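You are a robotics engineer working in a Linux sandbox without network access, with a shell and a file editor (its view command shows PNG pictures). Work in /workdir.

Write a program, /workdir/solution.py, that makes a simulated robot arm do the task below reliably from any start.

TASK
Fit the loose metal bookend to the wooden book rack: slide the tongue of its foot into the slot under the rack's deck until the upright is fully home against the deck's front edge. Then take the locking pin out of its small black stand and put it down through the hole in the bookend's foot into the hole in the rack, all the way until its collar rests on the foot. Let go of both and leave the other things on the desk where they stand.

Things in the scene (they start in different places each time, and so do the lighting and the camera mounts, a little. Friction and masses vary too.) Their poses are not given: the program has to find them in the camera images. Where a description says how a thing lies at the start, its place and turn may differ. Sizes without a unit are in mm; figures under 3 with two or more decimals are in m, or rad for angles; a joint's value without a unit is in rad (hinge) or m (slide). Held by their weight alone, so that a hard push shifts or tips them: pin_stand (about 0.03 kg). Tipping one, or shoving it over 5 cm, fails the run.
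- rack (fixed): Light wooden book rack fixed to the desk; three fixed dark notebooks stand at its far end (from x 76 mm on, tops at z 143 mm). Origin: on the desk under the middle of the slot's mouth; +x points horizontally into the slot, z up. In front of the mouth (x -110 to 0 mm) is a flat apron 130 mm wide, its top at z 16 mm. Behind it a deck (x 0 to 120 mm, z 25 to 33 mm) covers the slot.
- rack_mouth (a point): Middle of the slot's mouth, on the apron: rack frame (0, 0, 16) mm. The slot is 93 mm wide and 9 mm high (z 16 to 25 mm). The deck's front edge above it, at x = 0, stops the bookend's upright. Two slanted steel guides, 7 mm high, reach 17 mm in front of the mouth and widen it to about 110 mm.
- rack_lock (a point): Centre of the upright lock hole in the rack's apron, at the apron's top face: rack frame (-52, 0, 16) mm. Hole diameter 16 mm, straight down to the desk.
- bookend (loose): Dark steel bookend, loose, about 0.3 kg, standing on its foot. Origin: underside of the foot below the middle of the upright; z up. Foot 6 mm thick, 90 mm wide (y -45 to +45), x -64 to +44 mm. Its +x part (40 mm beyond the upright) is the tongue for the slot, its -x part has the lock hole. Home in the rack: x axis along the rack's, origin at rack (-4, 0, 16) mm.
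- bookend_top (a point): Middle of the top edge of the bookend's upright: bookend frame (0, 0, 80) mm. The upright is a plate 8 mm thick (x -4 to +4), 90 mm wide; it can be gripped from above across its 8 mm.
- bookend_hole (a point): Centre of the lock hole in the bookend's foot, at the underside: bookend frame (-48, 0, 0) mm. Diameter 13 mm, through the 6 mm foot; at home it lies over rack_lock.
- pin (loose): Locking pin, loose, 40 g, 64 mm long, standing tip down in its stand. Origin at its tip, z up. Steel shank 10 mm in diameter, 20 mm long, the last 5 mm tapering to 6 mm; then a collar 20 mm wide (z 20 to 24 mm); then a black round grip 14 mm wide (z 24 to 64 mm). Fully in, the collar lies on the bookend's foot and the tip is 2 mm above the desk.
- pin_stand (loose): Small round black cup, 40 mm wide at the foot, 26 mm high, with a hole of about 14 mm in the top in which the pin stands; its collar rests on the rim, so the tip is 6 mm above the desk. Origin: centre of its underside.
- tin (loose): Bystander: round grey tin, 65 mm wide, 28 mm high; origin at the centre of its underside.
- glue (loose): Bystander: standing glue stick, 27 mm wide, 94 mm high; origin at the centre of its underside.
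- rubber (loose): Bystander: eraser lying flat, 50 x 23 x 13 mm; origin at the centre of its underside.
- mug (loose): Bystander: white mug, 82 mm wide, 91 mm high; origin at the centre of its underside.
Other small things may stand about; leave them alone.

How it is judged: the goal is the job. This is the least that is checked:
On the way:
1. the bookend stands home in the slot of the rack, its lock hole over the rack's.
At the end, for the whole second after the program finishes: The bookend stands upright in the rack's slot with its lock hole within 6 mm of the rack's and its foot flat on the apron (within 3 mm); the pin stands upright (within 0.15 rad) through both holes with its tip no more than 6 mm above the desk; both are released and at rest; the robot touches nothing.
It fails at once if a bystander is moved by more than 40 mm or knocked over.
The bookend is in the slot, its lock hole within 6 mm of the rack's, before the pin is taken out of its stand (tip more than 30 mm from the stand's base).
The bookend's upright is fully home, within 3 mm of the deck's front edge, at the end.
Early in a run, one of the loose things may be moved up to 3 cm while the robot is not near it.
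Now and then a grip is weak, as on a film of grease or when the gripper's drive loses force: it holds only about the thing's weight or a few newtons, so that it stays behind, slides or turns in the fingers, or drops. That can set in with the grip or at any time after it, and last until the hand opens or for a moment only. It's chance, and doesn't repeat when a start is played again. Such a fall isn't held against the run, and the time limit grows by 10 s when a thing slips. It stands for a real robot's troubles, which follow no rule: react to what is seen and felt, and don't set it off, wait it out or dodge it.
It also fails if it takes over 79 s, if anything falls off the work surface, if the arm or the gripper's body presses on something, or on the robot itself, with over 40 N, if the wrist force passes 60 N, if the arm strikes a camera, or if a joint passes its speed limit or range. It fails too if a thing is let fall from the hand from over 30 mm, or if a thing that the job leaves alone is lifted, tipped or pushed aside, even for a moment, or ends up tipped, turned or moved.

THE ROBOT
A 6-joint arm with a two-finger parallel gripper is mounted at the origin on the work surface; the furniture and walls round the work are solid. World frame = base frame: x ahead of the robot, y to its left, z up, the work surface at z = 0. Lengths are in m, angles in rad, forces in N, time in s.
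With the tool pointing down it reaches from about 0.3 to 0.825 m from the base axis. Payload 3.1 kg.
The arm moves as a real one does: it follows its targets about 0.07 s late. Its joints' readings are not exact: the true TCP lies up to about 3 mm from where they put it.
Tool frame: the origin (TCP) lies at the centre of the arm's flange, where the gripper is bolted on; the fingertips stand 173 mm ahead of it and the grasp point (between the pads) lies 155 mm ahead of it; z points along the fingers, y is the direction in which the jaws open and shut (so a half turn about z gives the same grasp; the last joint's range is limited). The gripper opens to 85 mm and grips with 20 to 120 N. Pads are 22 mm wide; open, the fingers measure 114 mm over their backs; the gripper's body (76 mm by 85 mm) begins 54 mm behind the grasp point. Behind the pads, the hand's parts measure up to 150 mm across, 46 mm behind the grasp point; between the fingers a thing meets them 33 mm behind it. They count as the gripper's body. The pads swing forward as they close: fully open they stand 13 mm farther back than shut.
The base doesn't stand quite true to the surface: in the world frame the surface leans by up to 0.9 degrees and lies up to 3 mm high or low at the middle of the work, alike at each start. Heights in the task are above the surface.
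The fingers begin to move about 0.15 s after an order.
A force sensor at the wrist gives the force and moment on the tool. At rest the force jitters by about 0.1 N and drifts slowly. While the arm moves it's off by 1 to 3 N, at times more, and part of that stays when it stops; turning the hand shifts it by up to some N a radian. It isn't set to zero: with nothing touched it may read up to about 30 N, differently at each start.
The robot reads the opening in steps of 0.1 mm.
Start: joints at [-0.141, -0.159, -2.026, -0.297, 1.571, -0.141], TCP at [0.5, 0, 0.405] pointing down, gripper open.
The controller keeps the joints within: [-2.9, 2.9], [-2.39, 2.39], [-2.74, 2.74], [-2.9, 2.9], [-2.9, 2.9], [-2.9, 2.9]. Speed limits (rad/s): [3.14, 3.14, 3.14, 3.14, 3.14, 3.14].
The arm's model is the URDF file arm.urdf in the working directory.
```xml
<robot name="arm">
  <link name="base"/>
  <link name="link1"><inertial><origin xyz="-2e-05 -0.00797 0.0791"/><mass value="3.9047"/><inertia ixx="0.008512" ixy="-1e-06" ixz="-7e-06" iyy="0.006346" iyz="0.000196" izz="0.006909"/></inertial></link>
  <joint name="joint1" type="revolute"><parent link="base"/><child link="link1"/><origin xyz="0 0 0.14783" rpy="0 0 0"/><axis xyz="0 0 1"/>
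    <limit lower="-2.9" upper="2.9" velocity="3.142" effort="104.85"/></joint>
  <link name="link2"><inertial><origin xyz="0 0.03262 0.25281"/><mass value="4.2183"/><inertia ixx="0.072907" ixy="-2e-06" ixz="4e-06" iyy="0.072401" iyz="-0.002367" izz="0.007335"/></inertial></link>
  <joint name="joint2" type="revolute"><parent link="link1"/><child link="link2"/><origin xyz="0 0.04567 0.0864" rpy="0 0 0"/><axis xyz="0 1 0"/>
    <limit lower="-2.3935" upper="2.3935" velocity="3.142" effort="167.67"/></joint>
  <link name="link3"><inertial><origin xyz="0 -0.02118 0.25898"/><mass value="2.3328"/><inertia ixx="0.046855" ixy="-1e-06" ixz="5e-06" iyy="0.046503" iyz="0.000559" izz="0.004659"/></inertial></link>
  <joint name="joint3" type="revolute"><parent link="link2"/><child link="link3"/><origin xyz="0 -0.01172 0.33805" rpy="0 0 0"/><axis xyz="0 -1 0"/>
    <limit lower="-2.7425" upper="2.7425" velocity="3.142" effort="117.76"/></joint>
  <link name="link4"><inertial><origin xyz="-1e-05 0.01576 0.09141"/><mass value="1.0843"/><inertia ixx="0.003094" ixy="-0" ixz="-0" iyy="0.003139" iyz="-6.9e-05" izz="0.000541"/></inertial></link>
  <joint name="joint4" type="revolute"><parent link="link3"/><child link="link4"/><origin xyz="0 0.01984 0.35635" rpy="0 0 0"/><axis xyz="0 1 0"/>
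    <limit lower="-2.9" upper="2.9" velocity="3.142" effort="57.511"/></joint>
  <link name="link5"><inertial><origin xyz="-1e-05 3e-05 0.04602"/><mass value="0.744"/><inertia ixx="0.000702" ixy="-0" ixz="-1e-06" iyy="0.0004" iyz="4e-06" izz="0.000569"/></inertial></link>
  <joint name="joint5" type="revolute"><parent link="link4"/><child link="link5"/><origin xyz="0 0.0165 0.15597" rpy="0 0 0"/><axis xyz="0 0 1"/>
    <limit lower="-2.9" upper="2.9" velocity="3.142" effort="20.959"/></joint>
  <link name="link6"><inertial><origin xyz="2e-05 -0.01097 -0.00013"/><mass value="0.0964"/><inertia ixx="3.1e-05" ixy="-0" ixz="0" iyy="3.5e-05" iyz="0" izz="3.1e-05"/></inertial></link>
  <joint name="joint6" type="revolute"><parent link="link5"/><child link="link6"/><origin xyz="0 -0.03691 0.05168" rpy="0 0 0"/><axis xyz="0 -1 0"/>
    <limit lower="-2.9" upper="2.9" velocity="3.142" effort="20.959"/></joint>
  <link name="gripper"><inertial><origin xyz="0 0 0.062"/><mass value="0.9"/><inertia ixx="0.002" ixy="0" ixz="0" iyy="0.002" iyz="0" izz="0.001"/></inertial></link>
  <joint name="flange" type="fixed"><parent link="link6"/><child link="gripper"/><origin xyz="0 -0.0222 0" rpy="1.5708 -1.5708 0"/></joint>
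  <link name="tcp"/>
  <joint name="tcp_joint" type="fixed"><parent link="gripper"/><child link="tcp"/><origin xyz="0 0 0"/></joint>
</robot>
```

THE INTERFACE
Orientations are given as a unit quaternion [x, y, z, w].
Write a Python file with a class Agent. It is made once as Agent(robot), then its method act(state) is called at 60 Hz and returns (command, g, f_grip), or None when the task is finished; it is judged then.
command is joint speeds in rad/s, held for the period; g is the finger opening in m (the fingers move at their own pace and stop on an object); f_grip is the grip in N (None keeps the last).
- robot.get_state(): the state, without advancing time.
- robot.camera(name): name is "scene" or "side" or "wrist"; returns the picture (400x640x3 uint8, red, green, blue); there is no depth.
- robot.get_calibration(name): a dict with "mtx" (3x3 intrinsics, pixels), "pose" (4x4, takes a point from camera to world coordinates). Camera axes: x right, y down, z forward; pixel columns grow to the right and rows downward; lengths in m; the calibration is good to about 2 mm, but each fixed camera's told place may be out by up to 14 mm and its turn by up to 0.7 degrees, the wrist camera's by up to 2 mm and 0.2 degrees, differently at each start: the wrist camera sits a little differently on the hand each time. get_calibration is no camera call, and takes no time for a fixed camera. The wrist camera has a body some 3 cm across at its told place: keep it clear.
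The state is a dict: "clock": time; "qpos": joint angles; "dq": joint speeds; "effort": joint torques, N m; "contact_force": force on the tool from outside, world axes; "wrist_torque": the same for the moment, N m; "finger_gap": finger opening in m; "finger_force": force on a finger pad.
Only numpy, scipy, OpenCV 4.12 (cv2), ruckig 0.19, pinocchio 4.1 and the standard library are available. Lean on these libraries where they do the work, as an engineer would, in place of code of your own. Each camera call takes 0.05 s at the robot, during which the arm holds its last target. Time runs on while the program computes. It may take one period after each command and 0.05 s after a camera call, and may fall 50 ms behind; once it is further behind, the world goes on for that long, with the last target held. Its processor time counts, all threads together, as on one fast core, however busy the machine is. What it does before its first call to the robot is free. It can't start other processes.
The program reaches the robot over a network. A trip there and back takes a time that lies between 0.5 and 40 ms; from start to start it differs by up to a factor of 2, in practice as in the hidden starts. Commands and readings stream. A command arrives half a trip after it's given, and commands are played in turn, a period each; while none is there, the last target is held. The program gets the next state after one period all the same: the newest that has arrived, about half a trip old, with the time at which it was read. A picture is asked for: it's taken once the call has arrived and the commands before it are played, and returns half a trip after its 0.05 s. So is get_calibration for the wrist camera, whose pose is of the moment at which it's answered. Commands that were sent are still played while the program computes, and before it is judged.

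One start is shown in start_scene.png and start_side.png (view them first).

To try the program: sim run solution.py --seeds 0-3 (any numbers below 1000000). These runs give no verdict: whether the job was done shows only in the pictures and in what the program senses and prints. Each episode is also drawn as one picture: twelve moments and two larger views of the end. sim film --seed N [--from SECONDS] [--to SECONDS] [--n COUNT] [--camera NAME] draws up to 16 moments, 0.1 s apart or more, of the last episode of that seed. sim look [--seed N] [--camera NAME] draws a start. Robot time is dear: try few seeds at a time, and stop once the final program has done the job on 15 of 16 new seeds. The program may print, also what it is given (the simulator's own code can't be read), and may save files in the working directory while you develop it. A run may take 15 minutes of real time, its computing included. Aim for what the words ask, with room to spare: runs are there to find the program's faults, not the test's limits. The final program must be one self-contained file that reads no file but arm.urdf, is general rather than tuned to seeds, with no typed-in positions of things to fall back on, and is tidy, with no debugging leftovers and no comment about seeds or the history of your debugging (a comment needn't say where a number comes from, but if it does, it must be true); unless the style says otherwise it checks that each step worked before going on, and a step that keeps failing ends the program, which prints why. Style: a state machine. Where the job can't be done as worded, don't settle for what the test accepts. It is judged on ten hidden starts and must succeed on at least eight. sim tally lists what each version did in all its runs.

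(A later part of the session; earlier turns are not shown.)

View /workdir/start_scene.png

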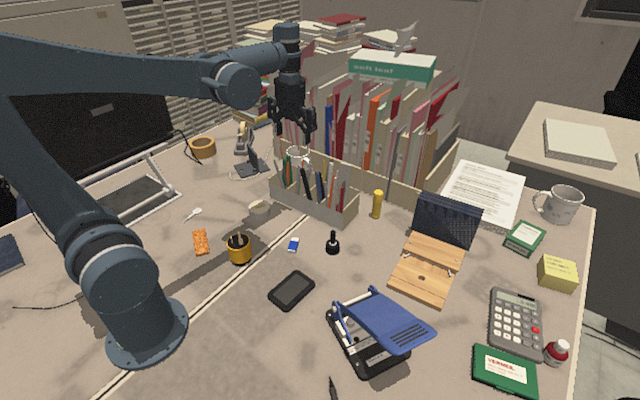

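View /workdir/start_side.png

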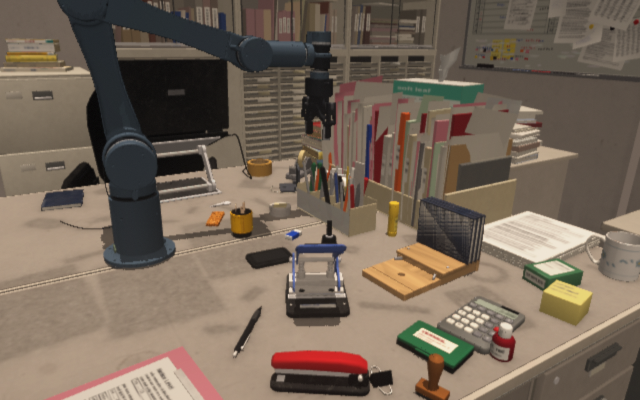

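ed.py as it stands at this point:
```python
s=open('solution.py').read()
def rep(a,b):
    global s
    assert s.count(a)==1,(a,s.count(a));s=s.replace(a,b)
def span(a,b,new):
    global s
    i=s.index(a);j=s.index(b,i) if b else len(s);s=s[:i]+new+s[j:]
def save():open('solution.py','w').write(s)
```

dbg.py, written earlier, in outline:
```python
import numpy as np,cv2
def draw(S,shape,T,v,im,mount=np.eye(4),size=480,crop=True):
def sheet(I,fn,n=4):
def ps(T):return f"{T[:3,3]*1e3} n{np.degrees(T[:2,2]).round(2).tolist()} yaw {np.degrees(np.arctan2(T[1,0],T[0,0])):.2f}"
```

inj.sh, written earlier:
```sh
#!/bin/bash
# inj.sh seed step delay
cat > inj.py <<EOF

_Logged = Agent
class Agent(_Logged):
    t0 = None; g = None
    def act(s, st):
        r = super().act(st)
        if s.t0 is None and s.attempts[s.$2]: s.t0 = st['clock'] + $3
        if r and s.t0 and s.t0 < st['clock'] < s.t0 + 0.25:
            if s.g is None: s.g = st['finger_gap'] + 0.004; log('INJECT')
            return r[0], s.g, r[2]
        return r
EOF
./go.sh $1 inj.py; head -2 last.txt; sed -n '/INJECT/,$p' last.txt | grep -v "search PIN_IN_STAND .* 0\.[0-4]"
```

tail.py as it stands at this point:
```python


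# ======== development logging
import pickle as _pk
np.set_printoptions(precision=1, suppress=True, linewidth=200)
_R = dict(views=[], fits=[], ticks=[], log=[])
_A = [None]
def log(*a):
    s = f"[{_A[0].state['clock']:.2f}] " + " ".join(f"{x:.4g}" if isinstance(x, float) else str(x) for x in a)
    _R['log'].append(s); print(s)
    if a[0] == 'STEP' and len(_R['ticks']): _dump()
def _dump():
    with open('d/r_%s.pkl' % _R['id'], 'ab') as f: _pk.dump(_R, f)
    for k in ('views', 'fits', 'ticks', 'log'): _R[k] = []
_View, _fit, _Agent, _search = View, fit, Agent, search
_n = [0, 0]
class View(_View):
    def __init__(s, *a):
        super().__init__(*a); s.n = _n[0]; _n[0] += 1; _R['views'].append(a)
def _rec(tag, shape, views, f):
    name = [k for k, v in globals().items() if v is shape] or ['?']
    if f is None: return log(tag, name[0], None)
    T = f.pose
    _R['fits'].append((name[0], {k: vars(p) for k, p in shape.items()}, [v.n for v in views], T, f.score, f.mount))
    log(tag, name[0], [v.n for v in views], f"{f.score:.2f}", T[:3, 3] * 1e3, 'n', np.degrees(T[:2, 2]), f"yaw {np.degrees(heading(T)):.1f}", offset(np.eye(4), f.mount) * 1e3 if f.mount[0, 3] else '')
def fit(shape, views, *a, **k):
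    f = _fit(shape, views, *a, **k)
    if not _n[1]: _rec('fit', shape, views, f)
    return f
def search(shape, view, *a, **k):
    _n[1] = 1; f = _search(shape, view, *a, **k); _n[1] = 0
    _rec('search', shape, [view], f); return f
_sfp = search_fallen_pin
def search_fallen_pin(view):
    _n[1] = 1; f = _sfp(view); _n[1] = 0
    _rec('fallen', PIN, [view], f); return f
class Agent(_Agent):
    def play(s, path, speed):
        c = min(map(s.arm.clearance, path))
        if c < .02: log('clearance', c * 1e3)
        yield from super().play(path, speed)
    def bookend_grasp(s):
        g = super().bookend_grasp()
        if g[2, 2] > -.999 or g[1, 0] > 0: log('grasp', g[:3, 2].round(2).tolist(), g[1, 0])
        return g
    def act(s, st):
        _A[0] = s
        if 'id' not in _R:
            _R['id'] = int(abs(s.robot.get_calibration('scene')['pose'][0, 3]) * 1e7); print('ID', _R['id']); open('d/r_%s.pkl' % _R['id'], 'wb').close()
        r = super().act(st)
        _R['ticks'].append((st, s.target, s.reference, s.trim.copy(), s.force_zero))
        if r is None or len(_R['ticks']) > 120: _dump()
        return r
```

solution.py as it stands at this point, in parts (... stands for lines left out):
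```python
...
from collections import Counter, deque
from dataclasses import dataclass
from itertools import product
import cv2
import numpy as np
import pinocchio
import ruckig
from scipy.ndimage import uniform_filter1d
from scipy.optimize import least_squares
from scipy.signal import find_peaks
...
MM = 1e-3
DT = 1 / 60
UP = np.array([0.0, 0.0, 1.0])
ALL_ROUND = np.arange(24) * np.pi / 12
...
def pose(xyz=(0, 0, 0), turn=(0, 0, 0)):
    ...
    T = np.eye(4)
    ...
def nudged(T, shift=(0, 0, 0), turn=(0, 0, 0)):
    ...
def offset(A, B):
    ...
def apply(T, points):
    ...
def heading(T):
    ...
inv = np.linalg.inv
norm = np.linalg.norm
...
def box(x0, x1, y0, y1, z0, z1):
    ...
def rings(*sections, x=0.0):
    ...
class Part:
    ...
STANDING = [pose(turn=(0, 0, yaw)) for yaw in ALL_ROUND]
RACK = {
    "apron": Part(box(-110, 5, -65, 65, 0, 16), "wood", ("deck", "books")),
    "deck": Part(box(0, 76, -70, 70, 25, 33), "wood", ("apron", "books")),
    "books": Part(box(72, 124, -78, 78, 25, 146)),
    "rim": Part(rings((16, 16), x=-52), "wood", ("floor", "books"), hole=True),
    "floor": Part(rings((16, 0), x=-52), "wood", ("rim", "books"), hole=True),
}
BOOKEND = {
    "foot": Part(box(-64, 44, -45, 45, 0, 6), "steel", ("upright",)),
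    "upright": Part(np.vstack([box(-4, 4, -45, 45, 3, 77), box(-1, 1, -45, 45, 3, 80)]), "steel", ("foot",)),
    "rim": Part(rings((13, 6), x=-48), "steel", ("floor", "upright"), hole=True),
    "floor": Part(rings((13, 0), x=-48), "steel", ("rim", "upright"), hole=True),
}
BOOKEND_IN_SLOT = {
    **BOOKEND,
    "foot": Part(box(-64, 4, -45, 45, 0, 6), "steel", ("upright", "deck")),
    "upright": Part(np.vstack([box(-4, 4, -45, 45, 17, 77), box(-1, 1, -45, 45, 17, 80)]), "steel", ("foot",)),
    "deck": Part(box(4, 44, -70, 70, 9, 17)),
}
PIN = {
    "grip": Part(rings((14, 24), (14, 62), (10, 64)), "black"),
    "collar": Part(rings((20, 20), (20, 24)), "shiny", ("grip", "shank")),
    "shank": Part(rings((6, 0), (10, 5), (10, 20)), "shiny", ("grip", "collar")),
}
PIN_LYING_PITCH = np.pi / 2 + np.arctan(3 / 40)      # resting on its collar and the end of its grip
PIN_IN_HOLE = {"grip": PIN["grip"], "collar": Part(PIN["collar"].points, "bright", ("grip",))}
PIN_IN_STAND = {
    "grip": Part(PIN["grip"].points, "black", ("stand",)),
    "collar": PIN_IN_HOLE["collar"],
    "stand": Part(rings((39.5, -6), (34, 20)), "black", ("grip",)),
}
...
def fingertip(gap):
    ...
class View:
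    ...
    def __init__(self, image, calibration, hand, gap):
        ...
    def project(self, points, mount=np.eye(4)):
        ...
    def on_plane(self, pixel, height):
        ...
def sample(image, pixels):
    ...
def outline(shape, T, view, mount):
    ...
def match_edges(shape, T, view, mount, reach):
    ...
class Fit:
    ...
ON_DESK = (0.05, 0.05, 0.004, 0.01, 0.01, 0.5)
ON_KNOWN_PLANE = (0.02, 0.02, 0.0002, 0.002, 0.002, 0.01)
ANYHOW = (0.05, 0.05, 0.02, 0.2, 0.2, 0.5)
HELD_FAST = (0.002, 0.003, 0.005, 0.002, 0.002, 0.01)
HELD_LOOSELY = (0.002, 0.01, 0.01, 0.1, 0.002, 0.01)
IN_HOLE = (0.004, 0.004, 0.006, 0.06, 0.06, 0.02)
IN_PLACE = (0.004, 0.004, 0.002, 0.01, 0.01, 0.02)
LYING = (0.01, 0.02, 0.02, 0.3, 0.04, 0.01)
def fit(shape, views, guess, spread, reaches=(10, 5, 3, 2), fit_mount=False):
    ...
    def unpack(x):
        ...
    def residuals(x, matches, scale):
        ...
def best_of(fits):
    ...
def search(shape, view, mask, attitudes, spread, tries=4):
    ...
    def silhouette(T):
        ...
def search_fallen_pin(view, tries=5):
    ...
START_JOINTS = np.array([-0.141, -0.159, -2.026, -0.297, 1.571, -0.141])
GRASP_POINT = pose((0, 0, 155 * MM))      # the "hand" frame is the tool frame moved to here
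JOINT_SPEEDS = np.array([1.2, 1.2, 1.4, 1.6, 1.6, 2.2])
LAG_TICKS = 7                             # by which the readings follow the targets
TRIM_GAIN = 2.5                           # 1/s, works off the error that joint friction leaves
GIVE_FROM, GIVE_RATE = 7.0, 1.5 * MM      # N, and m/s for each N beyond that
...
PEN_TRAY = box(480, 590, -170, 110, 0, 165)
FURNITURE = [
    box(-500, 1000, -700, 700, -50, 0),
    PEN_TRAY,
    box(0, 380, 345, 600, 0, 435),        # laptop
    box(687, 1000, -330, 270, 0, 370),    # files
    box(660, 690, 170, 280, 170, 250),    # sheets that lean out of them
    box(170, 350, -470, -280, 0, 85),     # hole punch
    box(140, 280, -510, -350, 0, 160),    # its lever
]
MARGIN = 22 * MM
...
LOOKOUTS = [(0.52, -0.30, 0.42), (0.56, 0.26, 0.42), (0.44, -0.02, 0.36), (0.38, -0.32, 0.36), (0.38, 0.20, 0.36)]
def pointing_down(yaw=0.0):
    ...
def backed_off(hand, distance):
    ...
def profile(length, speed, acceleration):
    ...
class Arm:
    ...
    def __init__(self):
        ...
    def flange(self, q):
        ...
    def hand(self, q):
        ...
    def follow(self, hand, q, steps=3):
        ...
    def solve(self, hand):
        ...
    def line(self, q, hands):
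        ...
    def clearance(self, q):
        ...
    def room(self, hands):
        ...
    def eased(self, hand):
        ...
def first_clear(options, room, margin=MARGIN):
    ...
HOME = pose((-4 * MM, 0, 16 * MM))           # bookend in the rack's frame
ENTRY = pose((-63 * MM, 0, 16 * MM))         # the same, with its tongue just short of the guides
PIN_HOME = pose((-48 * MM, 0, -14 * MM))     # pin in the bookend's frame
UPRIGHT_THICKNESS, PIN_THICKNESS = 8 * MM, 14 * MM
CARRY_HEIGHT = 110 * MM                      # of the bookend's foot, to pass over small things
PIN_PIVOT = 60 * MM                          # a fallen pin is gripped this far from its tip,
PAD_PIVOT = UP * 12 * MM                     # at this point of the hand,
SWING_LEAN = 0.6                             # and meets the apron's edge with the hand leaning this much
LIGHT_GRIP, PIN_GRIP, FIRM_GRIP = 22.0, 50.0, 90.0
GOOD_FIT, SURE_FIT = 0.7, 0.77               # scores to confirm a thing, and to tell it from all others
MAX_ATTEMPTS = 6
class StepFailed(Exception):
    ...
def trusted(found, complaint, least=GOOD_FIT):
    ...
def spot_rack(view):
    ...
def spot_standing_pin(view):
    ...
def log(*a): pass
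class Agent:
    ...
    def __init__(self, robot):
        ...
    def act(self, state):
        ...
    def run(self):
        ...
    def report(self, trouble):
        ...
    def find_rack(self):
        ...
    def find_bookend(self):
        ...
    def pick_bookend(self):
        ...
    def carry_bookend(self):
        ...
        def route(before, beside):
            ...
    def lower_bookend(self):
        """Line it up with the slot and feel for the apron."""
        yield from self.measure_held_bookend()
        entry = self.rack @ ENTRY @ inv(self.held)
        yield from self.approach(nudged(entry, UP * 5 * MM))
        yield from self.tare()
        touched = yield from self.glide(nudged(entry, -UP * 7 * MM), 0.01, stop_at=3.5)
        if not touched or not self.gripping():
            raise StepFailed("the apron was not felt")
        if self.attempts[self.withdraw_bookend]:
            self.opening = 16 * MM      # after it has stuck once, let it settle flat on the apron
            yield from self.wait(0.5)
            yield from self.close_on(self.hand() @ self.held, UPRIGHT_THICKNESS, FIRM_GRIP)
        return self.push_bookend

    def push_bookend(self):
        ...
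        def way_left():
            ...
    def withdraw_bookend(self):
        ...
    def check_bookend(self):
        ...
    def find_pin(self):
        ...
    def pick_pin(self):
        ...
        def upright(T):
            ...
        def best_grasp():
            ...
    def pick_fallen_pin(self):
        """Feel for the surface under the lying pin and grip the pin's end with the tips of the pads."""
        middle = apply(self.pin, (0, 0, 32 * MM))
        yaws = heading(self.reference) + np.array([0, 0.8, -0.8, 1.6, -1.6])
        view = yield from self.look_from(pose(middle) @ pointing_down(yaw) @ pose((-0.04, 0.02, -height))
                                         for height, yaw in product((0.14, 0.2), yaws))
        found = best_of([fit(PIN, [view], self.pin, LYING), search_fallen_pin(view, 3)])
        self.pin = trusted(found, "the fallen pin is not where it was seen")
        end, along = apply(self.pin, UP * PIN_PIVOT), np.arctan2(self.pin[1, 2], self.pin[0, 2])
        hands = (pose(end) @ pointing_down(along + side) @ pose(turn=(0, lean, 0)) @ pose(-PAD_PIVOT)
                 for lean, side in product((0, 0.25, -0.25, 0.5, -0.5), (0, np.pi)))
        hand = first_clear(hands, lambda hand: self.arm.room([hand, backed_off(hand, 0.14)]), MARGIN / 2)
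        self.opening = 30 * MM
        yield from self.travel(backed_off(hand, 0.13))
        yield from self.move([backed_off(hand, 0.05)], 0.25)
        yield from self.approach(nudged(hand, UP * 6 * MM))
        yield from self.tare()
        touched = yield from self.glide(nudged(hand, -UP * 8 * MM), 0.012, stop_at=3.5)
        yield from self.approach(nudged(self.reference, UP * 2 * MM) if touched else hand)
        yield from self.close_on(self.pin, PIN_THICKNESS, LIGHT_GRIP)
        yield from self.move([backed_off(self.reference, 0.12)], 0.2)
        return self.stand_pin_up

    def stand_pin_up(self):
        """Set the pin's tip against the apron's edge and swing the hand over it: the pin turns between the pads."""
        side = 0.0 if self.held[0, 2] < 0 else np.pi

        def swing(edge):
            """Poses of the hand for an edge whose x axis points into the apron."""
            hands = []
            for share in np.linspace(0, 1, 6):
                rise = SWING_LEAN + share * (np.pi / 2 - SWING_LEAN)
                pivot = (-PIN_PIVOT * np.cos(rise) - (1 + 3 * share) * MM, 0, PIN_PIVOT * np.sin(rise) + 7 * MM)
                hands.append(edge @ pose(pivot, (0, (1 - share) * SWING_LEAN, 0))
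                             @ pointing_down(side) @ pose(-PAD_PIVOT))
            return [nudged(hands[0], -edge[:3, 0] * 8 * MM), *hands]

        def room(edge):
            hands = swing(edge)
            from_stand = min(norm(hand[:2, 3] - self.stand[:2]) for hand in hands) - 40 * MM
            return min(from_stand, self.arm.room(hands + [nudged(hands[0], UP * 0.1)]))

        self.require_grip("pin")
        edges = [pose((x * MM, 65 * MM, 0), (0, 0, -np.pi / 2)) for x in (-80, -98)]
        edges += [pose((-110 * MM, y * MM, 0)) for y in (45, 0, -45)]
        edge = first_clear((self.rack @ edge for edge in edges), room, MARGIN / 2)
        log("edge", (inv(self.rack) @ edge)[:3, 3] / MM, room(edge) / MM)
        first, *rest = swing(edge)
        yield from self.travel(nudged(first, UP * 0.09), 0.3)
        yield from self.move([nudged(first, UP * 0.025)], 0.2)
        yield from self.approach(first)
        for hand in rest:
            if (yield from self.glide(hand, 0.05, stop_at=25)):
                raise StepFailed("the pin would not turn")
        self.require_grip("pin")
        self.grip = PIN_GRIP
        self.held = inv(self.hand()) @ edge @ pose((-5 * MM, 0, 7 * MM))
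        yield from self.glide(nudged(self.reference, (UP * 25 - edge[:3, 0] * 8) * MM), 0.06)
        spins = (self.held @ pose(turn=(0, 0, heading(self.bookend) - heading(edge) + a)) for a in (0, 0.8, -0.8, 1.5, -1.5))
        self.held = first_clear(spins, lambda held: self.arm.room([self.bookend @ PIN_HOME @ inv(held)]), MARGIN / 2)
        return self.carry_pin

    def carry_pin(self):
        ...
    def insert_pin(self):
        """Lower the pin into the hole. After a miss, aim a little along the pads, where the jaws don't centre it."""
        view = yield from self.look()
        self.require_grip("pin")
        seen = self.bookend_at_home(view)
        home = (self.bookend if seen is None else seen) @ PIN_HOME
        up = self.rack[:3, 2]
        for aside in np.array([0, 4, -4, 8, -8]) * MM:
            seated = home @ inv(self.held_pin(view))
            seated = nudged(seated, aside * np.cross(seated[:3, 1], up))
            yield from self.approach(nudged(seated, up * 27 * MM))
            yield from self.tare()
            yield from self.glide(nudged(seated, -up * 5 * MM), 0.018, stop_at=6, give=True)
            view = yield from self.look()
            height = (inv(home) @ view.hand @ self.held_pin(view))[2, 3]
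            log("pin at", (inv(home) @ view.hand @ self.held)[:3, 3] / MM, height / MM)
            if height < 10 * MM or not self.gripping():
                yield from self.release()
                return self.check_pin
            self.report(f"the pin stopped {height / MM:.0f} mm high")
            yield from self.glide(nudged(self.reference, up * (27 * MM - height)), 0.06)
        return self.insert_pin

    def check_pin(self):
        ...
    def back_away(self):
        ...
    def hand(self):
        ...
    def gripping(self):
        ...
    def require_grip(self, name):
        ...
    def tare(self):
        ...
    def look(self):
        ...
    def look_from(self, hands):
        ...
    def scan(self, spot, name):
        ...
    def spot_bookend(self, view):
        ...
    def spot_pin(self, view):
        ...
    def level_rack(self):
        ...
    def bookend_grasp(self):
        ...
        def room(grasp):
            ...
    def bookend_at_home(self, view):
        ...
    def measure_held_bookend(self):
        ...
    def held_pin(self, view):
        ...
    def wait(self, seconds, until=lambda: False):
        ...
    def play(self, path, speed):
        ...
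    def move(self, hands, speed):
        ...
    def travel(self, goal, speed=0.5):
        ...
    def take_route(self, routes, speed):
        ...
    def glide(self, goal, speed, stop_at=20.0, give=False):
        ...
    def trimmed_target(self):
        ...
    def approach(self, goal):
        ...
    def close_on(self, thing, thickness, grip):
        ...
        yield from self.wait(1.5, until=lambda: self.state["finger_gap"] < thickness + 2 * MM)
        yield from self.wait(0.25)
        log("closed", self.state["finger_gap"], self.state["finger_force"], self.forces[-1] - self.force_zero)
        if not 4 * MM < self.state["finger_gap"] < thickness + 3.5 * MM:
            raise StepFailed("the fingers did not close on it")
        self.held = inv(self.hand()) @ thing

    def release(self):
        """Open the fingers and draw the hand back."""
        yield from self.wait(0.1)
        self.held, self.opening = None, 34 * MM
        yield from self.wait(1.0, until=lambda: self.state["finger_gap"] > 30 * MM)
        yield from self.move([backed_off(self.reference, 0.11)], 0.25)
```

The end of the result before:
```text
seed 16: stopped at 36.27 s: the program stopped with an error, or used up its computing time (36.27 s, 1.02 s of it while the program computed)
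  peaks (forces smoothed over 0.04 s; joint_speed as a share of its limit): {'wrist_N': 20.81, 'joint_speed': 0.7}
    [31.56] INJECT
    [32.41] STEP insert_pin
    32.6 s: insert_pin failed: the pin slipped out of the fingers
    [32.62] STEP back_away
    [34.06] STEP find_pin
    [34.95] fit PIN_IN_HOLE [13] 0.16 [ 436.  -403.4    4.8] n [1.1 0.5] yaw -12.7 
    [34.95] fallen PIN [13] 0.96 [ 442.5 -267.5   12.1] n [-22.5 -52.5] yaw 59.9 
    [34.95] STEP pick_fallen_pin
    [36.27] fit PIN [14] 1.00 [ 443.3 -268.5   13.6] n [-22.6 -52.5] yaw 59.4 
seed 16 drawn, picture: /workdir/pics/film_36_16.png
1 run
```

```bash
cd /workdir; grep -i -A1 "error" last.txt | grep -v "home e"| head -8; sed -i 's/^def search_fallen_pin(view):/def search_fallen_pin(view, *a):/; s/_sfp(view)/_sfp(view, *a)/' tail.py; ./inj.sh 16 carry_pin 1.0 | head -70
```

```text
seed 16: stopped at 36.27 s: the program stopped with an error, or used up its computing time (36.27 s, 1.02 s of it while the program computed)
  peaks (forces smoothed over 0.04 s; joint_speed as a share of its limit): {'wrist_N': 20.81, 'joint_speed': 0.7}
--
    TypeError: search_fallen_pin() takes 1 positional argument but 2 were given
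    ID 788595
--
    [24.66] STEP find_pin
seed 16: ran (64.64 s, 2.26 s of it while the program computed)
  peaks (forces smoothed over 0.04 s; joint_speed as a share of its limit): {'wrist_N': 24.66, 'joint_speed': 0.7}
    [31.43] INJECT
    [32.28] STEP insert_pin
    32.5 s: insert_pin failed: the pin slipped out of the fingers
    [32.50] STEP back_away
    [33.93] STEP find_pin
    [34.84] fit PIN_IN_HOLE [13] 0.12 [ 435.9 -403.2    4.5] n [1.1 0.4] yaw -12.7 
    [34.84] fallen PIN [13] 0.96 [ 438.3 -265.9   12.4] n [-22.7 -52.5] yaw 59.9 
    [34.84] STEP pick_fallen_pin
    [36.19] fit PIN [14] 1.00 [ 439.2 -266.7   13.7] n [-22.7 -52.5] yaw 59.1 
    [36.19] fallen PIN [14] 1.00 [ 439.2 -266.7   13.8] n [-22.6 -52.5] yaw 59.6 
    [38.52] contact [-4.4  7.  13.4]
    38.5 s: pick_fallen_pin failed: the hand met something on its way
    [38.54] STEP back_away
    [38.81] clearance 17.38
    [39.74] STEP find_pin
    [40.81] search PIN_IN_STAND None
    [40.81] fit PIN_IN_HOLE [15] 0.02 [ 433.3 -403.1    4.6] n [1.1 0.4] yaw -12.7 
    [40.81] fallen PIN [15] 0.94 [ 438.3 -265.2   11.1] n [-22.6 -52.5] yaw 75.1 
    [40.81] STEP pick_fallen_pin
    [42.17] fit PIN [16] 1.00 [ 439.1 -266.4   14.2] n [-22.6 -52.5] yaw 75.9 
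    [42.17] fallen PIN [16] 1.00 [ 439.1 -266.4   14.3] n [-22.6 -52.5] yaw 59.7 
    [44.46] contact [-6.3  9.  16.3]
    44.5 s: pick_fallen_pin failed: the hand met something on its way
    [44.48] STEP back_away
    [44.74] clearance 17
    [45.67] STEP find_pin
    [46.75] search PIN_IN_STAND None
    [46.75] fit PIN_IN_HOLE [17] 0.02 [ 433.  -403.1    4.6] n [1.1 0.4] yaw -12.7 
    [46.75] fallen PIN [17] 0.94 [ 438.3 -265.1   10.9] n [-22.7 -52.5] yaw 75.1 
    [46.75] STEP pick_fallen_pin
    [48.06] fit PIN [18] 1.00 [ 439.1 -266.4   14.3] n [-22.6 -52.5] yaw 76.0 
    [48.06] fallen PIN [18] 1.00 [ 439.1 -266.4   14.6] n [-22.6 -52.5] yaw 59.7 
    [50.36] contact [-5.6  8.6 16.5]
    50.4 s: pick_fallen_pin failed: the hand met something on its way
    [50.38] STEP back_away
    [50.64] clearance 16.97
    [51.58] STEP find_pin
    [52.67] fit PIN_IN_HOLE [19] 0.08 [ 433.6 -403.9    4.5] n [1.1 0.4] yaw -12.7 
    [52.67] fallen PIN [19] 0.94 [ 438.5 -265.3   11.1] n [-22.7 -52.4] yaw 75.1 
    [52.67] STEP pick_fallen_pin
    [53.94] fit PIN [20] 1.00 [ 439.  -266.4   14.2] n [-22.6 -52.5] yaw 76.0 
    [53.94] fallen PIN [20] 1.00 [ 439.  -266.4   14.6] n [-22.6 -52.5] yaw 59.7 
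    [56.22] contact [-6.5  9.8 16.7]
    56.2 s: pick_fallen_pin failed: the hand met something on its way
    [56.23] STEP back_away
    [56.50] clearance 16.9
    [57.43] STEP find_pin
    [58.54] fit PIN_IN_HOLE [21] 0.00 [ 432.9 -403.1    4.6] n [1.1 0.4] yaw -12.7 
    [58.54] fallen PIN [21] 0.94 [ 438.5 -265.4   11.3] n [-22.7 -52.4] yaw 75.1 
    [58.54] STEP pick_fallen_pin
    [59.86] fit PIN [22] 1.00 [ 439.  -266.4   14.5] n [-22.6 -52.5] yaw 75.8 
    [59.86] fallen PIN [22] 1.00 [ 439.  -266.5   14.6] n [-22.6 -52.5] yaw 59.7 
    [62.12] contact [-6.   8.6 15.9]
    62.1 s: pick_fallen_pin failed: the hand met something on its way
    [62.13] STEP back_away
    [62.40] clearance 16.87
    Giving up: find_pin was tried 6 times, for the reasons above.
seed 16 drawn, picture: /workdir/pics/film_37_16.png
1 run
```

```bash
cd /workdir; python - <<'E'
from ed import *
rep('''        end, along = apply(self.pin, UP * PIN_PIVOT), np.arctan2(self.pin[1, 2], self.pin[0, 2])
''','''        x, y, z = apply(inv(self.rack) @ self.pin, UP * PIN_PIVOT)
        against_rack = x > -135 * MM and abs(y) < 92 * MM and z < 16 * MM
        draw = 14 * MM if against_rack or self.attempts[self.pick_fallen_pin] % 2 == 0 else 0.0
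        end, along = apply(self.pin, UP * (PIN_PIVOT - draw)), np.arctan2(self.pin[1, 2], self.pin[0, 2])
''')
rep('''        yield from self.move([backed_off(self.reference, 0.12)], 0.2)
''','''        if draw:      # there is no room round its end: draw it out until the end is where the pads are
            hand, way = self.reference, -draw * np.array([np.cos(along), np.sin(along), 0])
            yield from self.glide(nudged(hand, way + UP * 2 * MM), 0.04)
            yield from self.loosen()
            yield from self.approach(hand)
            yield from self.close_on(nudged(self.pin, way), PIN_THICKNESS, LIGHT_GRIP)
        yield from self.move([backed_off(self.reference, 0.12)], 0.2)
''')
rep('''            self.opening = 16 * MM      # after it has stuck once, let it settle flat on the apron
            yield from self.wait(0.5)
''','''            yield from self.loosen()      # after it has stuck once, let it settle flat on the apron
''')
rep('''    def release(self):''','''    def loosen(self):
        self.opening = self.state["finger_gap"] + 12 * MM
        yield from self.wait(0.4)

    def release(self):''')
save()
E
./inj.sh 16 carry_pin 1.0 | head -70
```

```text
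seed 16: ran (67.29 s, 0.97 s of it while the program computed)
  peaks (forces smoothed over 0.04 s; joint_speed as a share of its limit): {'wrist_N': 21.77, 'joint_speed': 0.7}
    [31.46] INJECT
    [32.31] STEP insert_pin
    32.5 s: insert_pin failed: the pin slipped out of the fingers
    [32.52] STEP back_away
    [33.96] STEP find_pin
    [34.85] search PIN_IN_STAND None
    [34.85] fit PIN_IN_HOLE [13] 0.15 [ 435.9 -403.6    4.5] n [1.1 0.4] yaw -12.8 
    [34.85] fallen PIN [13] 0.94 [ 439.7 -266.4   12.7] n [-22.6 -52.5] yaw 60.0 
    [34.85] STEP pick_fallen_pin
    [36.12] fit PIN [14] 1.00 [ 440.8 -267.2   13.2] n [-22.7 -52.5] yaw 59.5 
    [36.12] fallen PIN [14] 1.00 [ 440.7 -267.2   13.3] n [-22.7 -52.5] yaw 59.8 
    [39.16] approached [-0.  -0.4 -0.2 -0.4 -0.2 -0.7]
    [40.04] contact [-1.8  2.1  4.1]
    [41.16] approached [-0.5  0.2 -1.3  1.1  0.9 -1.4]
    [41.67] closed 0.01282 24.22 [ 1.3 -1.7 -2.4]
    [44.02] approached [-0.8 -0.2  0.   1.1  0.2 -1.8]
    [44.51] closed 0.01267 23.21 [-0.1  0.1  0.4]
    [44.51] clearance 14.96
    [45.61] STEP stand_pin_up
    [45.61] edge [-80.  65.   0.] 17.04
    [49.69] approached [ 0.1  0.3 -0.3  0.   0.3  0.6]
    [53.67] STEP carry_pin
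    [55.38] STEP insert_pin
    [55.66] fit BOOKEND_IN_SLOT [15] 0.81 [ 480.2 -412.8   17.7] n [0.9 0.5] yaw -12.8 
    [55.66] home error [0.2 0.2 0.7]
    [55.66] slid 5.5 1.865197
    [56.81] approached [ 0.5  0.1  0.1 -0.4  0.1  1. ]
    [57.51] contact [0.1 0.1 6. ]
    [57.75] slid 7 2.1730146
    [57.75] pin at [ 2.3  0.6 15.3] 22.34
    57.8 s: the pin stopped 22 mm high
    [58.17] slid 7 2.1730146
    [59.32] approached [ 0.2  0.6 -1.1  1.5  1.7  0.5]
    [59.83] contact [0.4 1.1 6.1]
    [60.08] slid 7 2.0688343
    [60.08] pin at [-2.9 -0.9 16.2] 23.22
    60.1 s: the pin stopped 23 mm high
    [60.48] slid 7 2.0688343
    [61.24] approached [-0.3 -0.3  0.1 -1.3 -0.4 -0.2]
    [62.77] contact [-0.8  1.2  6.1]
    [63.02] slid 7 2.2042303
    [63.02] pin at [ 4.9 -0.6 -1.3] 5.699
    [64.37] STEP check_pin
    [65.10] fit BOOKEND_IN_SLOT [19] 0.71 [ 480.1 -412.7   17.5] n [1.  0.5] yaw -12.7 
    [65.10] home error [0.1 0.2 0.5]
    [65.94] fit BOOKEND_IN_SLOT [20] 0.77 [ 480.1 -413.1   18.1] n [1.  0.4] yaw -12.8 
    [65.94] home error [ 0.2 -0.2  1.1]
    [65.94] fit PIN_IN_HOLE [19, 20] 0.99 [ 431.6 -403.     5.5] n [2.  0.9] yaw -12.8 
    [65.94] seat error [-1.3 -0.1  1.  -7.6 15.6  0.2]
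    Done: the bookend is home and the pin is in.
seed 16 drawn, picture: /workdir/pics/film_38_16.png
1 run
```

```bash
cd /workdir; python dbg.py t 16 49.6 53.7 7; python -c "
from dbg import *;from solution import *
R=load(16)
print([np.degrees(heading(x[2])).round() for x in R['ticks'][::30] if 52<x[0]['clock']<57])"; python dbg.py v 16 15 16 18 19; sim film --seed 16 --from 49.6 --to 53.6 --n 8 --camera side
```

View /workdir/z.png

```text
49.61 [ 432.  -282.3   52.1] [-0.1 -0.3  0.4 -0.  -0.3 -0.5] [-0.  -0.2  0.5] [-0.   0.2  0.3] 12.7 23
49.73 [ 432.1 -282.3   52. ] [-0.1 -0.2  0.3 -0.  -0.3 -0.5] [ 0.  -0.1  0.4] [-0.1  0.3  0.3] 12.7 23
49.84 [ 431.9 -282.3   51.6] [ 0.6  3.2 -0.1  0.6  0.1 -0.8] [ 0.1 -0.   0.3] [0.1 0.4 0.6] 12.7 23
49.96 [ 429.8 -284.5   49.5] [-0.7  5.  -2.2  3.   2.4 -1. ] [ 0.3 -0.1  0.7] [-0.   0.7 -0.4] 12.7 23
50.08 [ 429.9 -288.3   50.8] [-0.4  1.5 -0.9  1.6  0.8 -1.1] [ 0.7 -0.4  1.1] [0.3 1.6 0.4] 12.7 23
50.19 [ 430.8 -288.5   51.6] [ 0.4  1.4 -0.2  1.6  0.4  1.7] [ 0.7 -0.8  1.3] [-0.   1.9  0. ] 12.7 23
50.31 [ 430.9 -288.4   51.5] [ 0.9  3.1 -3.3 32.8 -4.9  5.6] [ 0.5 -1.2  1.3] [0.2 3.6 0.4] 12.7 23
50.42 [ 433.6 -289.7   55.5] [  4.1   4.4  -3.9  51.6 -14.7   3.5] [-0.1 -1.6  1.2] [3.  7.9 1.1] 12.7 23
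50.54 [ 432.7 -293.    60.2] [  3.4   2.2  -1.3  26.5 -13.    7. ] [-1.1 -2.   1. ] [2.7 6.5 1. ] 12.7 24
50.66 [ 431.9 -293.9   61.3] [ 2.6  1.3 -0.1 12.4 -9.6  6.2] [-2.  -2.3  0.9] [3.1 7.4 0.9] 12.7 24
50.77 [ 430.9 -294.1   61. ] [ 1.6  1.4 -0.8 14.6 -6.9  4.2] [-2.5 -2.6  1. ] [2.5 7.6 1. ] 12.7 24
50.89 [ 429.7 -295.8   61.8] [  1.1   2.6  -3.2  42.1 -10.7   2.2] [-2.8 -2.8  1.1] [2.  6.2 0.4] 12.7 24
51.01 [ 428.7 -299.1   65.3] [ 0.7  2.3 -3.3 43.5 -9.8  1.9] [-2.9 -2.6  1. ] [ 1.8  5.  -0.7] 12.7 24
51.12 [ 428.2 -301.2   68.3] [ 0.4  0.9 -1.1 16.1 -3.5  2.1] [-3.  -2.5  1. ] [1.  5.6 0.1] 12.7 24
51.24 [ 428.1 -301.6   68.7] [ 0.3  0.5 -0.6  9.  -2.   1.3] [-3.  -2.6  1.2] [ 1.6  5.9 -0. ] 12.7 24
51.36 [ 428.  -301.9   69. ] [ 0.4  1.2 -1.2 20.  -4.4  0.5] [-3.1 -2.7  1.3] [1.3 6.  0.3] 12.7 24
51.48 [ 427.5 -304.1   70.5] [ 0.7  2.8 -2.4 43.8 -9.7  0. ] [-3.1 -2.6  1.3] [2.1 5.2 0.6] 12.7 24
51.59 [ 426.6 -307.8   73.2] [ 0.5  2.1 -1.9 35.8 -7.3  0.7] [-3.1 -2.3  1.2] [ 1.9  4.3 -0.3] 12.7 23
51.71 [ 425.7 -310.1   75. ] [-0.3  0.  -0.3  8.6 -0.4 -1.8] [-3.  -2.2  1.2] [1.8 4.  0.4] 12.7 23
51.83 [ 424.7 -311.    75.6] [-1.3 -0.8  0.3  2.   1.9 -4.6] [-2.8 -2.   1.2] [1.8 3.9 0.3] 12.7 23
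51.94 [ 424.1 -312.    76. ] [-1.5  0.4 -0.2 22.5 -3.  -6.7] [-2.3 -1.7  1. ] [1.1 3.9 0.9] 12.7 23
52.06 [ 423.4 -314.9   77.3] [-1.2  1.7 -0.7 39.3 -7.  -6.5] [-1.6 -0.9  0.7] [1.2 4.5 1. ] 12.7 23
52.17 [ 423.1 -318.    78.6] [-1.   1.  -0.3 23.3 -3.8 -4.4] [-1.1 -0.4  0.5] [1.1 4.2 0.6] 12.7 23
52.29 [ 423.  -319.1   79.1] [-1.1 -0.   0.1  6.7 -0.1 -3.5] [-0.7 -0.2  0.4] [0.3 3.9 0.7] 12.7 23
52.41 [ 423.1 -319.3   79.2] [-0.9  0.   0.2  6.6 -0.3 -3.2] [-0.4 -0.2  0.4] [ 0.1  3.8 -0. ] 12.7 23
52.52 [ 423.3 -320.7   80.1] [-0.   1.9  0.6 33.3 -8.1 -3.3] [-0.2  0.   0.2] [ 0.2  3.1 -0.3] 12.7 22
52.64 [ 423.4 -324.5   82.5] [  1.    2.5   2.4  38.9 -13.2  -2. ] [-0.1  0.6 -0.4] [0.6 3.7 0.8] 12.7 22
52.76 [ 423.2 -327.4   83.1] [ 1.1  0.9  2.8 14.3 -8.7 -0.6] [-0.2  1.  -1.4] [1.  3.9 2.2] 12.7 23
52.88 [ 422.5 -327.9   81.4] [ 0.5  0.5  1.1  6.7 -3.6 -0.5] [-0.5  0.9 -2. ] [1.3 3.6 0.9] 12.7 23
52.99 [ 421.9 -327.3   79.4] [-0.2  0.7 -1.9  7.7 -0.2 -0.4] [-0.5  0.6 -1.9] [1.5 4.3 0.8] 11.4 50
53.11 [ 421.8 -327.1   79.4] [-0.6 -0.8 -7.5  6.2  1.7 -0.6] [-0.4  0.4 -1.5] [ 1.9  3.1 -0.7] 11.4 50
53.23 [ 421.3 -325.5   84.4] [-1.7 -1.3 -9.2  5.1  5.1 -1. ] [-0.1  0.1 -0.8] [0.8 2.  0.1] 11.4 50
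53.34 [ 420.7 -324.1   92. ] [-2.8 -2.  -8.3  2.5  5.6 -2.4] [ 0.4 -0.  -0.2] [-0.1 -0.3  0.2] 11.4 50
53.46 [ 420.1 -322.7   98.6] [-3.7 -2.  -6.3  2.5  5.6 -4.5] [1.2 0.  0.2] [-0.5  0.2 -0.2] 11.4 50
53.58 [ 422.1 -322.7  104.1] [-1.7 -2.2 -1.1 -0.1  0.5 -4.2] [2.  0.5 0.6] [-0.  -0.5  0.5] 11.4 50
53.69 [ 423.1 -321.7  104.6] [-0.7 -1.2 -0.7  1.2 -0.4 -2.4] [2.2 0.8 0.7] [-0.1  0.   0. ] 11.4 50
[np.float64(77.0), np.float64(77.0), np.float64(77.0), np.float64(77.0), np.float64(77.0), np.float64(77.0), np.float64(77.0), np.float64(-9.0), np.float64(-9.0), np.float64(-9.0)]
picture: /workdir/pics/part_1_16.png
```

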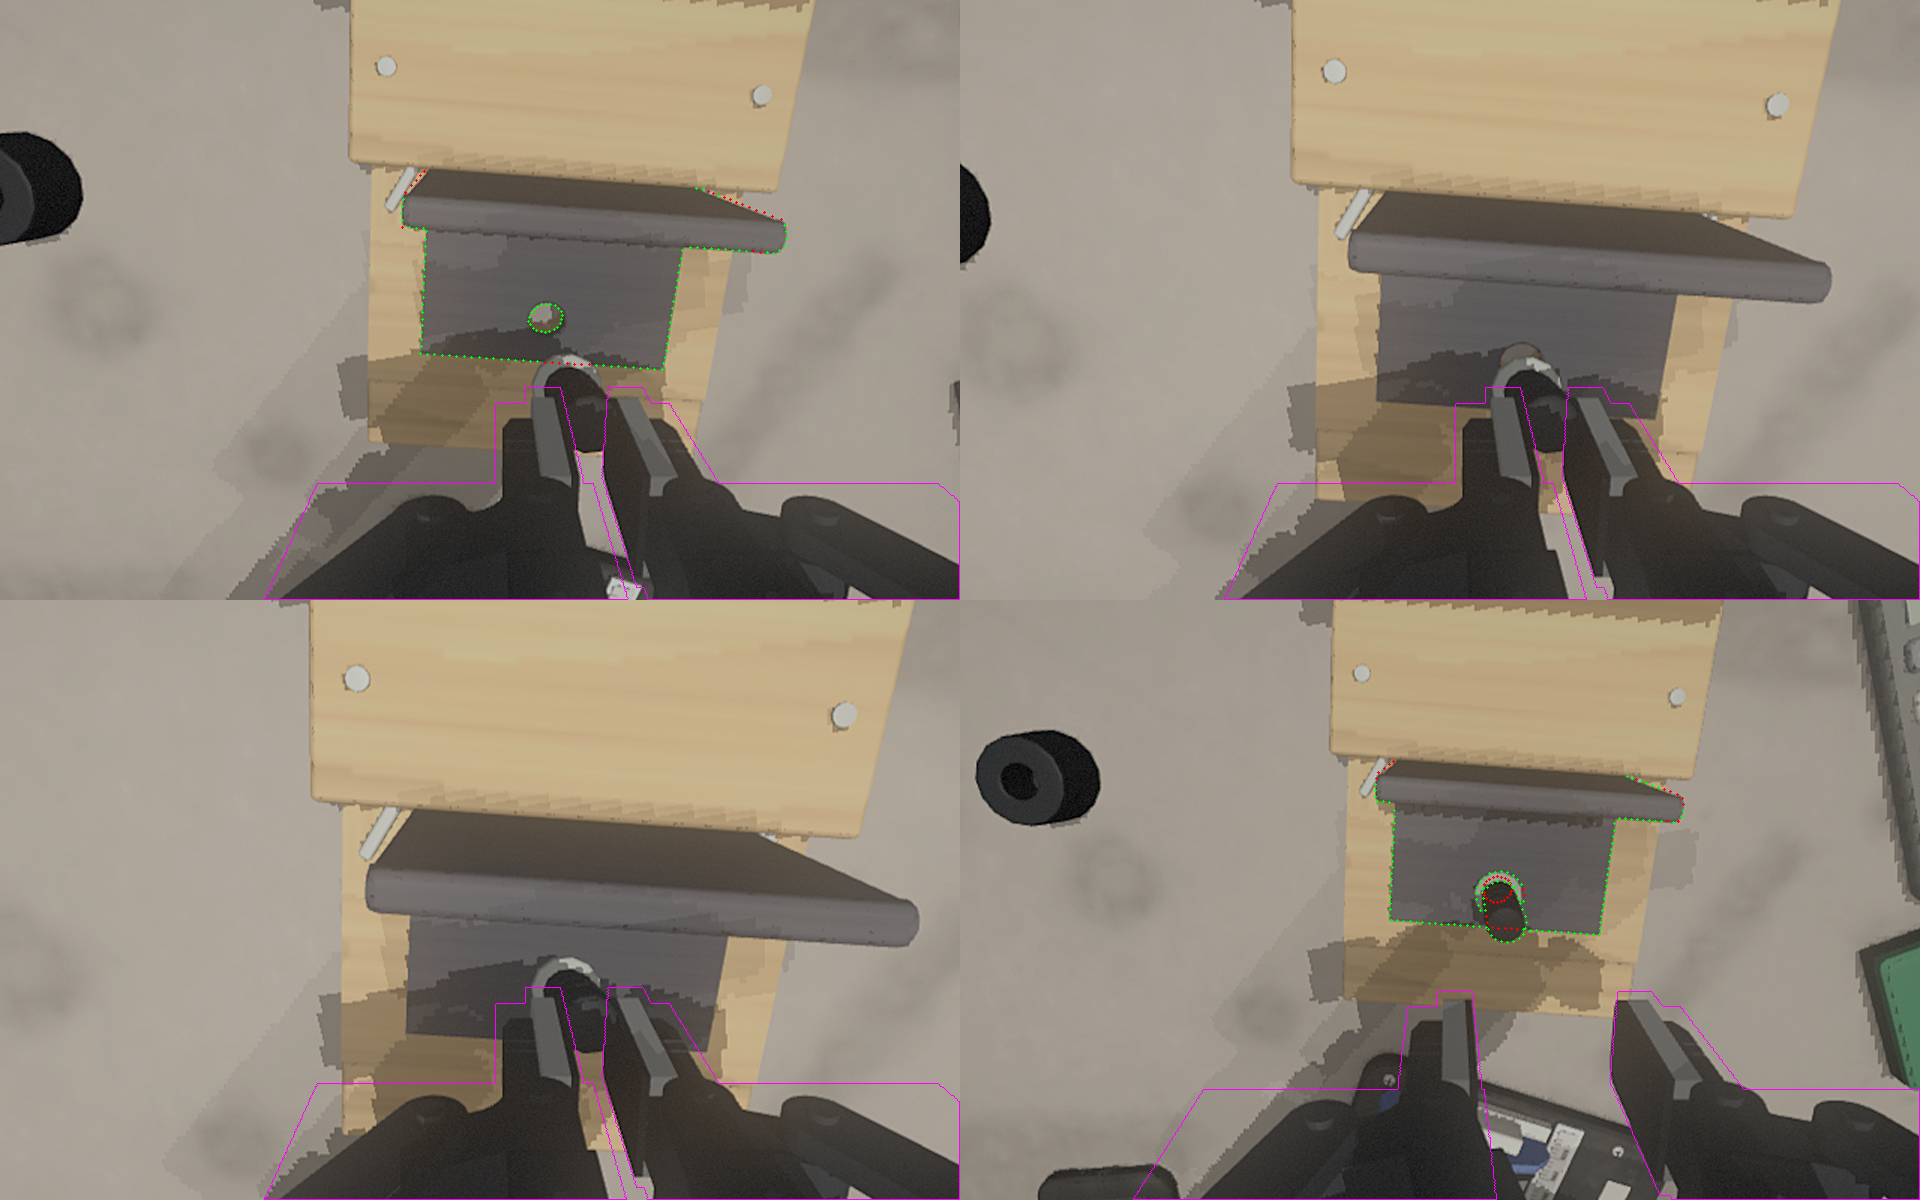

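```bash
cd /workdir; python - <<'E'
from ed import *
rep("np.cos(rise) - (1 + 3 * share) * MM, 0,","np.cos(rise) - 1.5 * MM, 0,")
rep("edge @ pose((-5 * MM, 0, 7 * MM))","edge @ pose((-2 * MM, 0, 7 * MM))      # once the tip has sprung back")
rep("if height < 10 * MM","if height < 12 * MM")
save()
E
F='^seed|wrist|INJ|fail|Done|Giving|stopped|stuck|edge|fallen|pin at|STEP (pick|stand)|search BOOKEND|Error'
./inj.sh 17 carry_pin 1.4 | grep -E "$F" | head -40; ./inj.sh 18 carry_pin 0.85 | grep -E "$F" | head -40;  ./inj.sh 19 carry_bookend 3.9 | grep -E "$F" | head -40
```

```text
seed 17: stopped at 99.01 s: out of time (99.01 s, 2.17 s of it while the program computed)
  peaks (forces smoothed over 0.04 s; joint_speed as a share of its limit): {'wrist_N': 29.18, 'joint_speed': 0.7}
    [32.89] INJECT
    33.5 s: insert_pin failed: the pin slipped out of the fingers
    [35.70] fallen PIN [13] 0.93 [ 473.4 -503.7    9.7] n [-23.5 -52. ] yaw 60.3 
    [35.70] STEP pick_fallen_pin
    [37.08] fallen PIN [14] 0.93 [ 471.9 -501.    16.1] n [-22.4 -52.6] yaw 59.9 
    39.9 s: pick_fallen_pin failed: the hand met something on its way
    [42.50] fallen PIN [15] 0.91 [ 470.1 -501.5   11.1] n [-21.7 -52.9] yaw 60.1 
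    [42.50] STEP pick_fallen_pin
    [43.81] fallen PIN [16] 0.93 [ 471.8 -500.4   15.9] n [-21.4 -52.9] yaw 60.4 
    [53.61] STEP stand_pin_up
    [53.61] edge [-80.  65.   0.] 17.63
    [66.95] pin at [ 0.3  0.4 15.9] 22.87
    67.0 s: the pin stopped 23 mm high
    [70.88] pin at [ -4.2  -0.7 -11.7] 9.338
    73.7 s: check_pin failed: the pin is not seen in the hole
    [75.05] fallen PIN [22] 1.00 [ 407.6 -431.    17.9] n [56.8 -6.1] yaw -179.7 
    [75.05] STEP pick_fallen_pin
    [76.38] fallen PIN [23] 0.91 [ 410.9 -430.9   26.7] n [56.9 -6.1] yaw -179.1 
    78.8 s: pick_fallen_pin failed: the hand met something on its way
    [81.31] fallen PIN [24] 1.00 [ 407.5 -430.4   18.6] n [56.5 -8.6] yaw 164.7 
    [81.31] STEP pick_fallen_pin
    [82.57] fallen PIN [25] 0.93 [ 410.4 -430.2   26.9] n [56.6 -8.3] yaw 164.2 
    [91.66] STEP stand_pin_up
    [91.66] edge [-80.  65.   0.] 17.63
seed 17 drawn, picture: /workdir/pics/film_39_17.png
seed 18: ran (65.28 s, 2.77 s of it while the program computed)
  peaks (forces smoothed over 0.04 s; joint_speed as a share of its limit): {'wrist_N': 33.73, 'joint_speed': 0.7}
    [31.53] INJECT
    32.7 s: insert_pin failed: the pin slipped out of the fingers
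    [35.18] fallen PIN [13] 0.98 [ 472.6 -281.3   11.9] n [  8.1 -56.6] yaw 89.8 
    [35.18] STEP pick_fallen_pin
    [36.52] fallen PIN [14] 1.00 [ 473.8 -281.3   12.2] n [  8.  -56.6] yaw 105.4 
    39.4 s: pick_fallen_pin failed: the hand met something on its way
    [41.75] fallen PIN [15] 1.00 [ 472.9 -281.9   12.8] n [  7.9 -56.6] yaw 104.8 
    [41.75] STEP pick_fallen_pin
    [43.02] fallen PIN [16] 1.00 [ 473.1 -281.1   11.6] n [  8.  -56.6] yaw 104.7 
    45.2 s: pick_fallen_pin failed: the hand met something on its way
    [47.52] fallen PIN [17] 1.00 [ 473.  -282.    13.5] n [  7.9 -56.6] yaw 104.8 
    [47.52] STEP pick_fallen_pin
    [48.91] fallen PIN [18] 1.00 [ 473.3 -281.    11.6] n [  7.9 -56.6] yaw 104.7 
    51.1 s: pick_fallen_pin failed: the hand met something on its way
    [53.44] fallen PIN [19] 1.00 [ 473.1 -281.9   13.7] n [  7.8 -56.6] yaw 104.8 
    [53.44] STEP pick_fallen_pin
    [54.73] fallen PIN [20] 1.00 [ 473.3 -280.9   11.5] n [  7.9 -56.6] yaw 104.7 
    56.9 s: pick_fallen_pin failed: the hand met something on its way
    [59.22] fallen PIN [21] 1.00 [ 473.1 -282.    13.7] n [  7.9 -56.6] yaw 104.8 
    [59.22] STEP pick_fallen_pin
    [60.54] fallen PIN [22] 0.99 [ 473.3 -281.    12.1] n [  7.9 -56.6] yaw 104.7 
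    62.8 s: pick_fallen_pin failed: the hand met something on its way
    Giving up: find_pin was tried 6 times, for the reasons above.
seed 18 drawn, picture: /workdir/pics/film_40_18.png
seed 19: ran (53.16 s, 0.71 s of it while the program computed)
  peaks (forces smoothed over 0.04 s; joint_speed as a share of its limit): {'wrist_N': 21.76, 'joint_speed': 0.7}
    [16.85] INJECT
    17.9 s: lower_bookend failed: the bookend slipped out of the fingers
    [20.19] search BOOKEND [9] 1.00 [ 523.9 -328.5   14.7] n [1.1 0.7] yaw -4.4 
    [20.19] STEP pick_bookend
    [21.47] search BOOKEND [10] 1.00 [ 524.  -329.    15.3] n [1.1 0.7] yaw -4.4 
    [36.20] STEP pick_pin
    [48.98] pin at [ 1.3 -0.7  0.1] 0.1389
    Done: the bookend is home and the pin is in.
seed 19 drawn, picture: /workdir/pics/film_41_19.png
```

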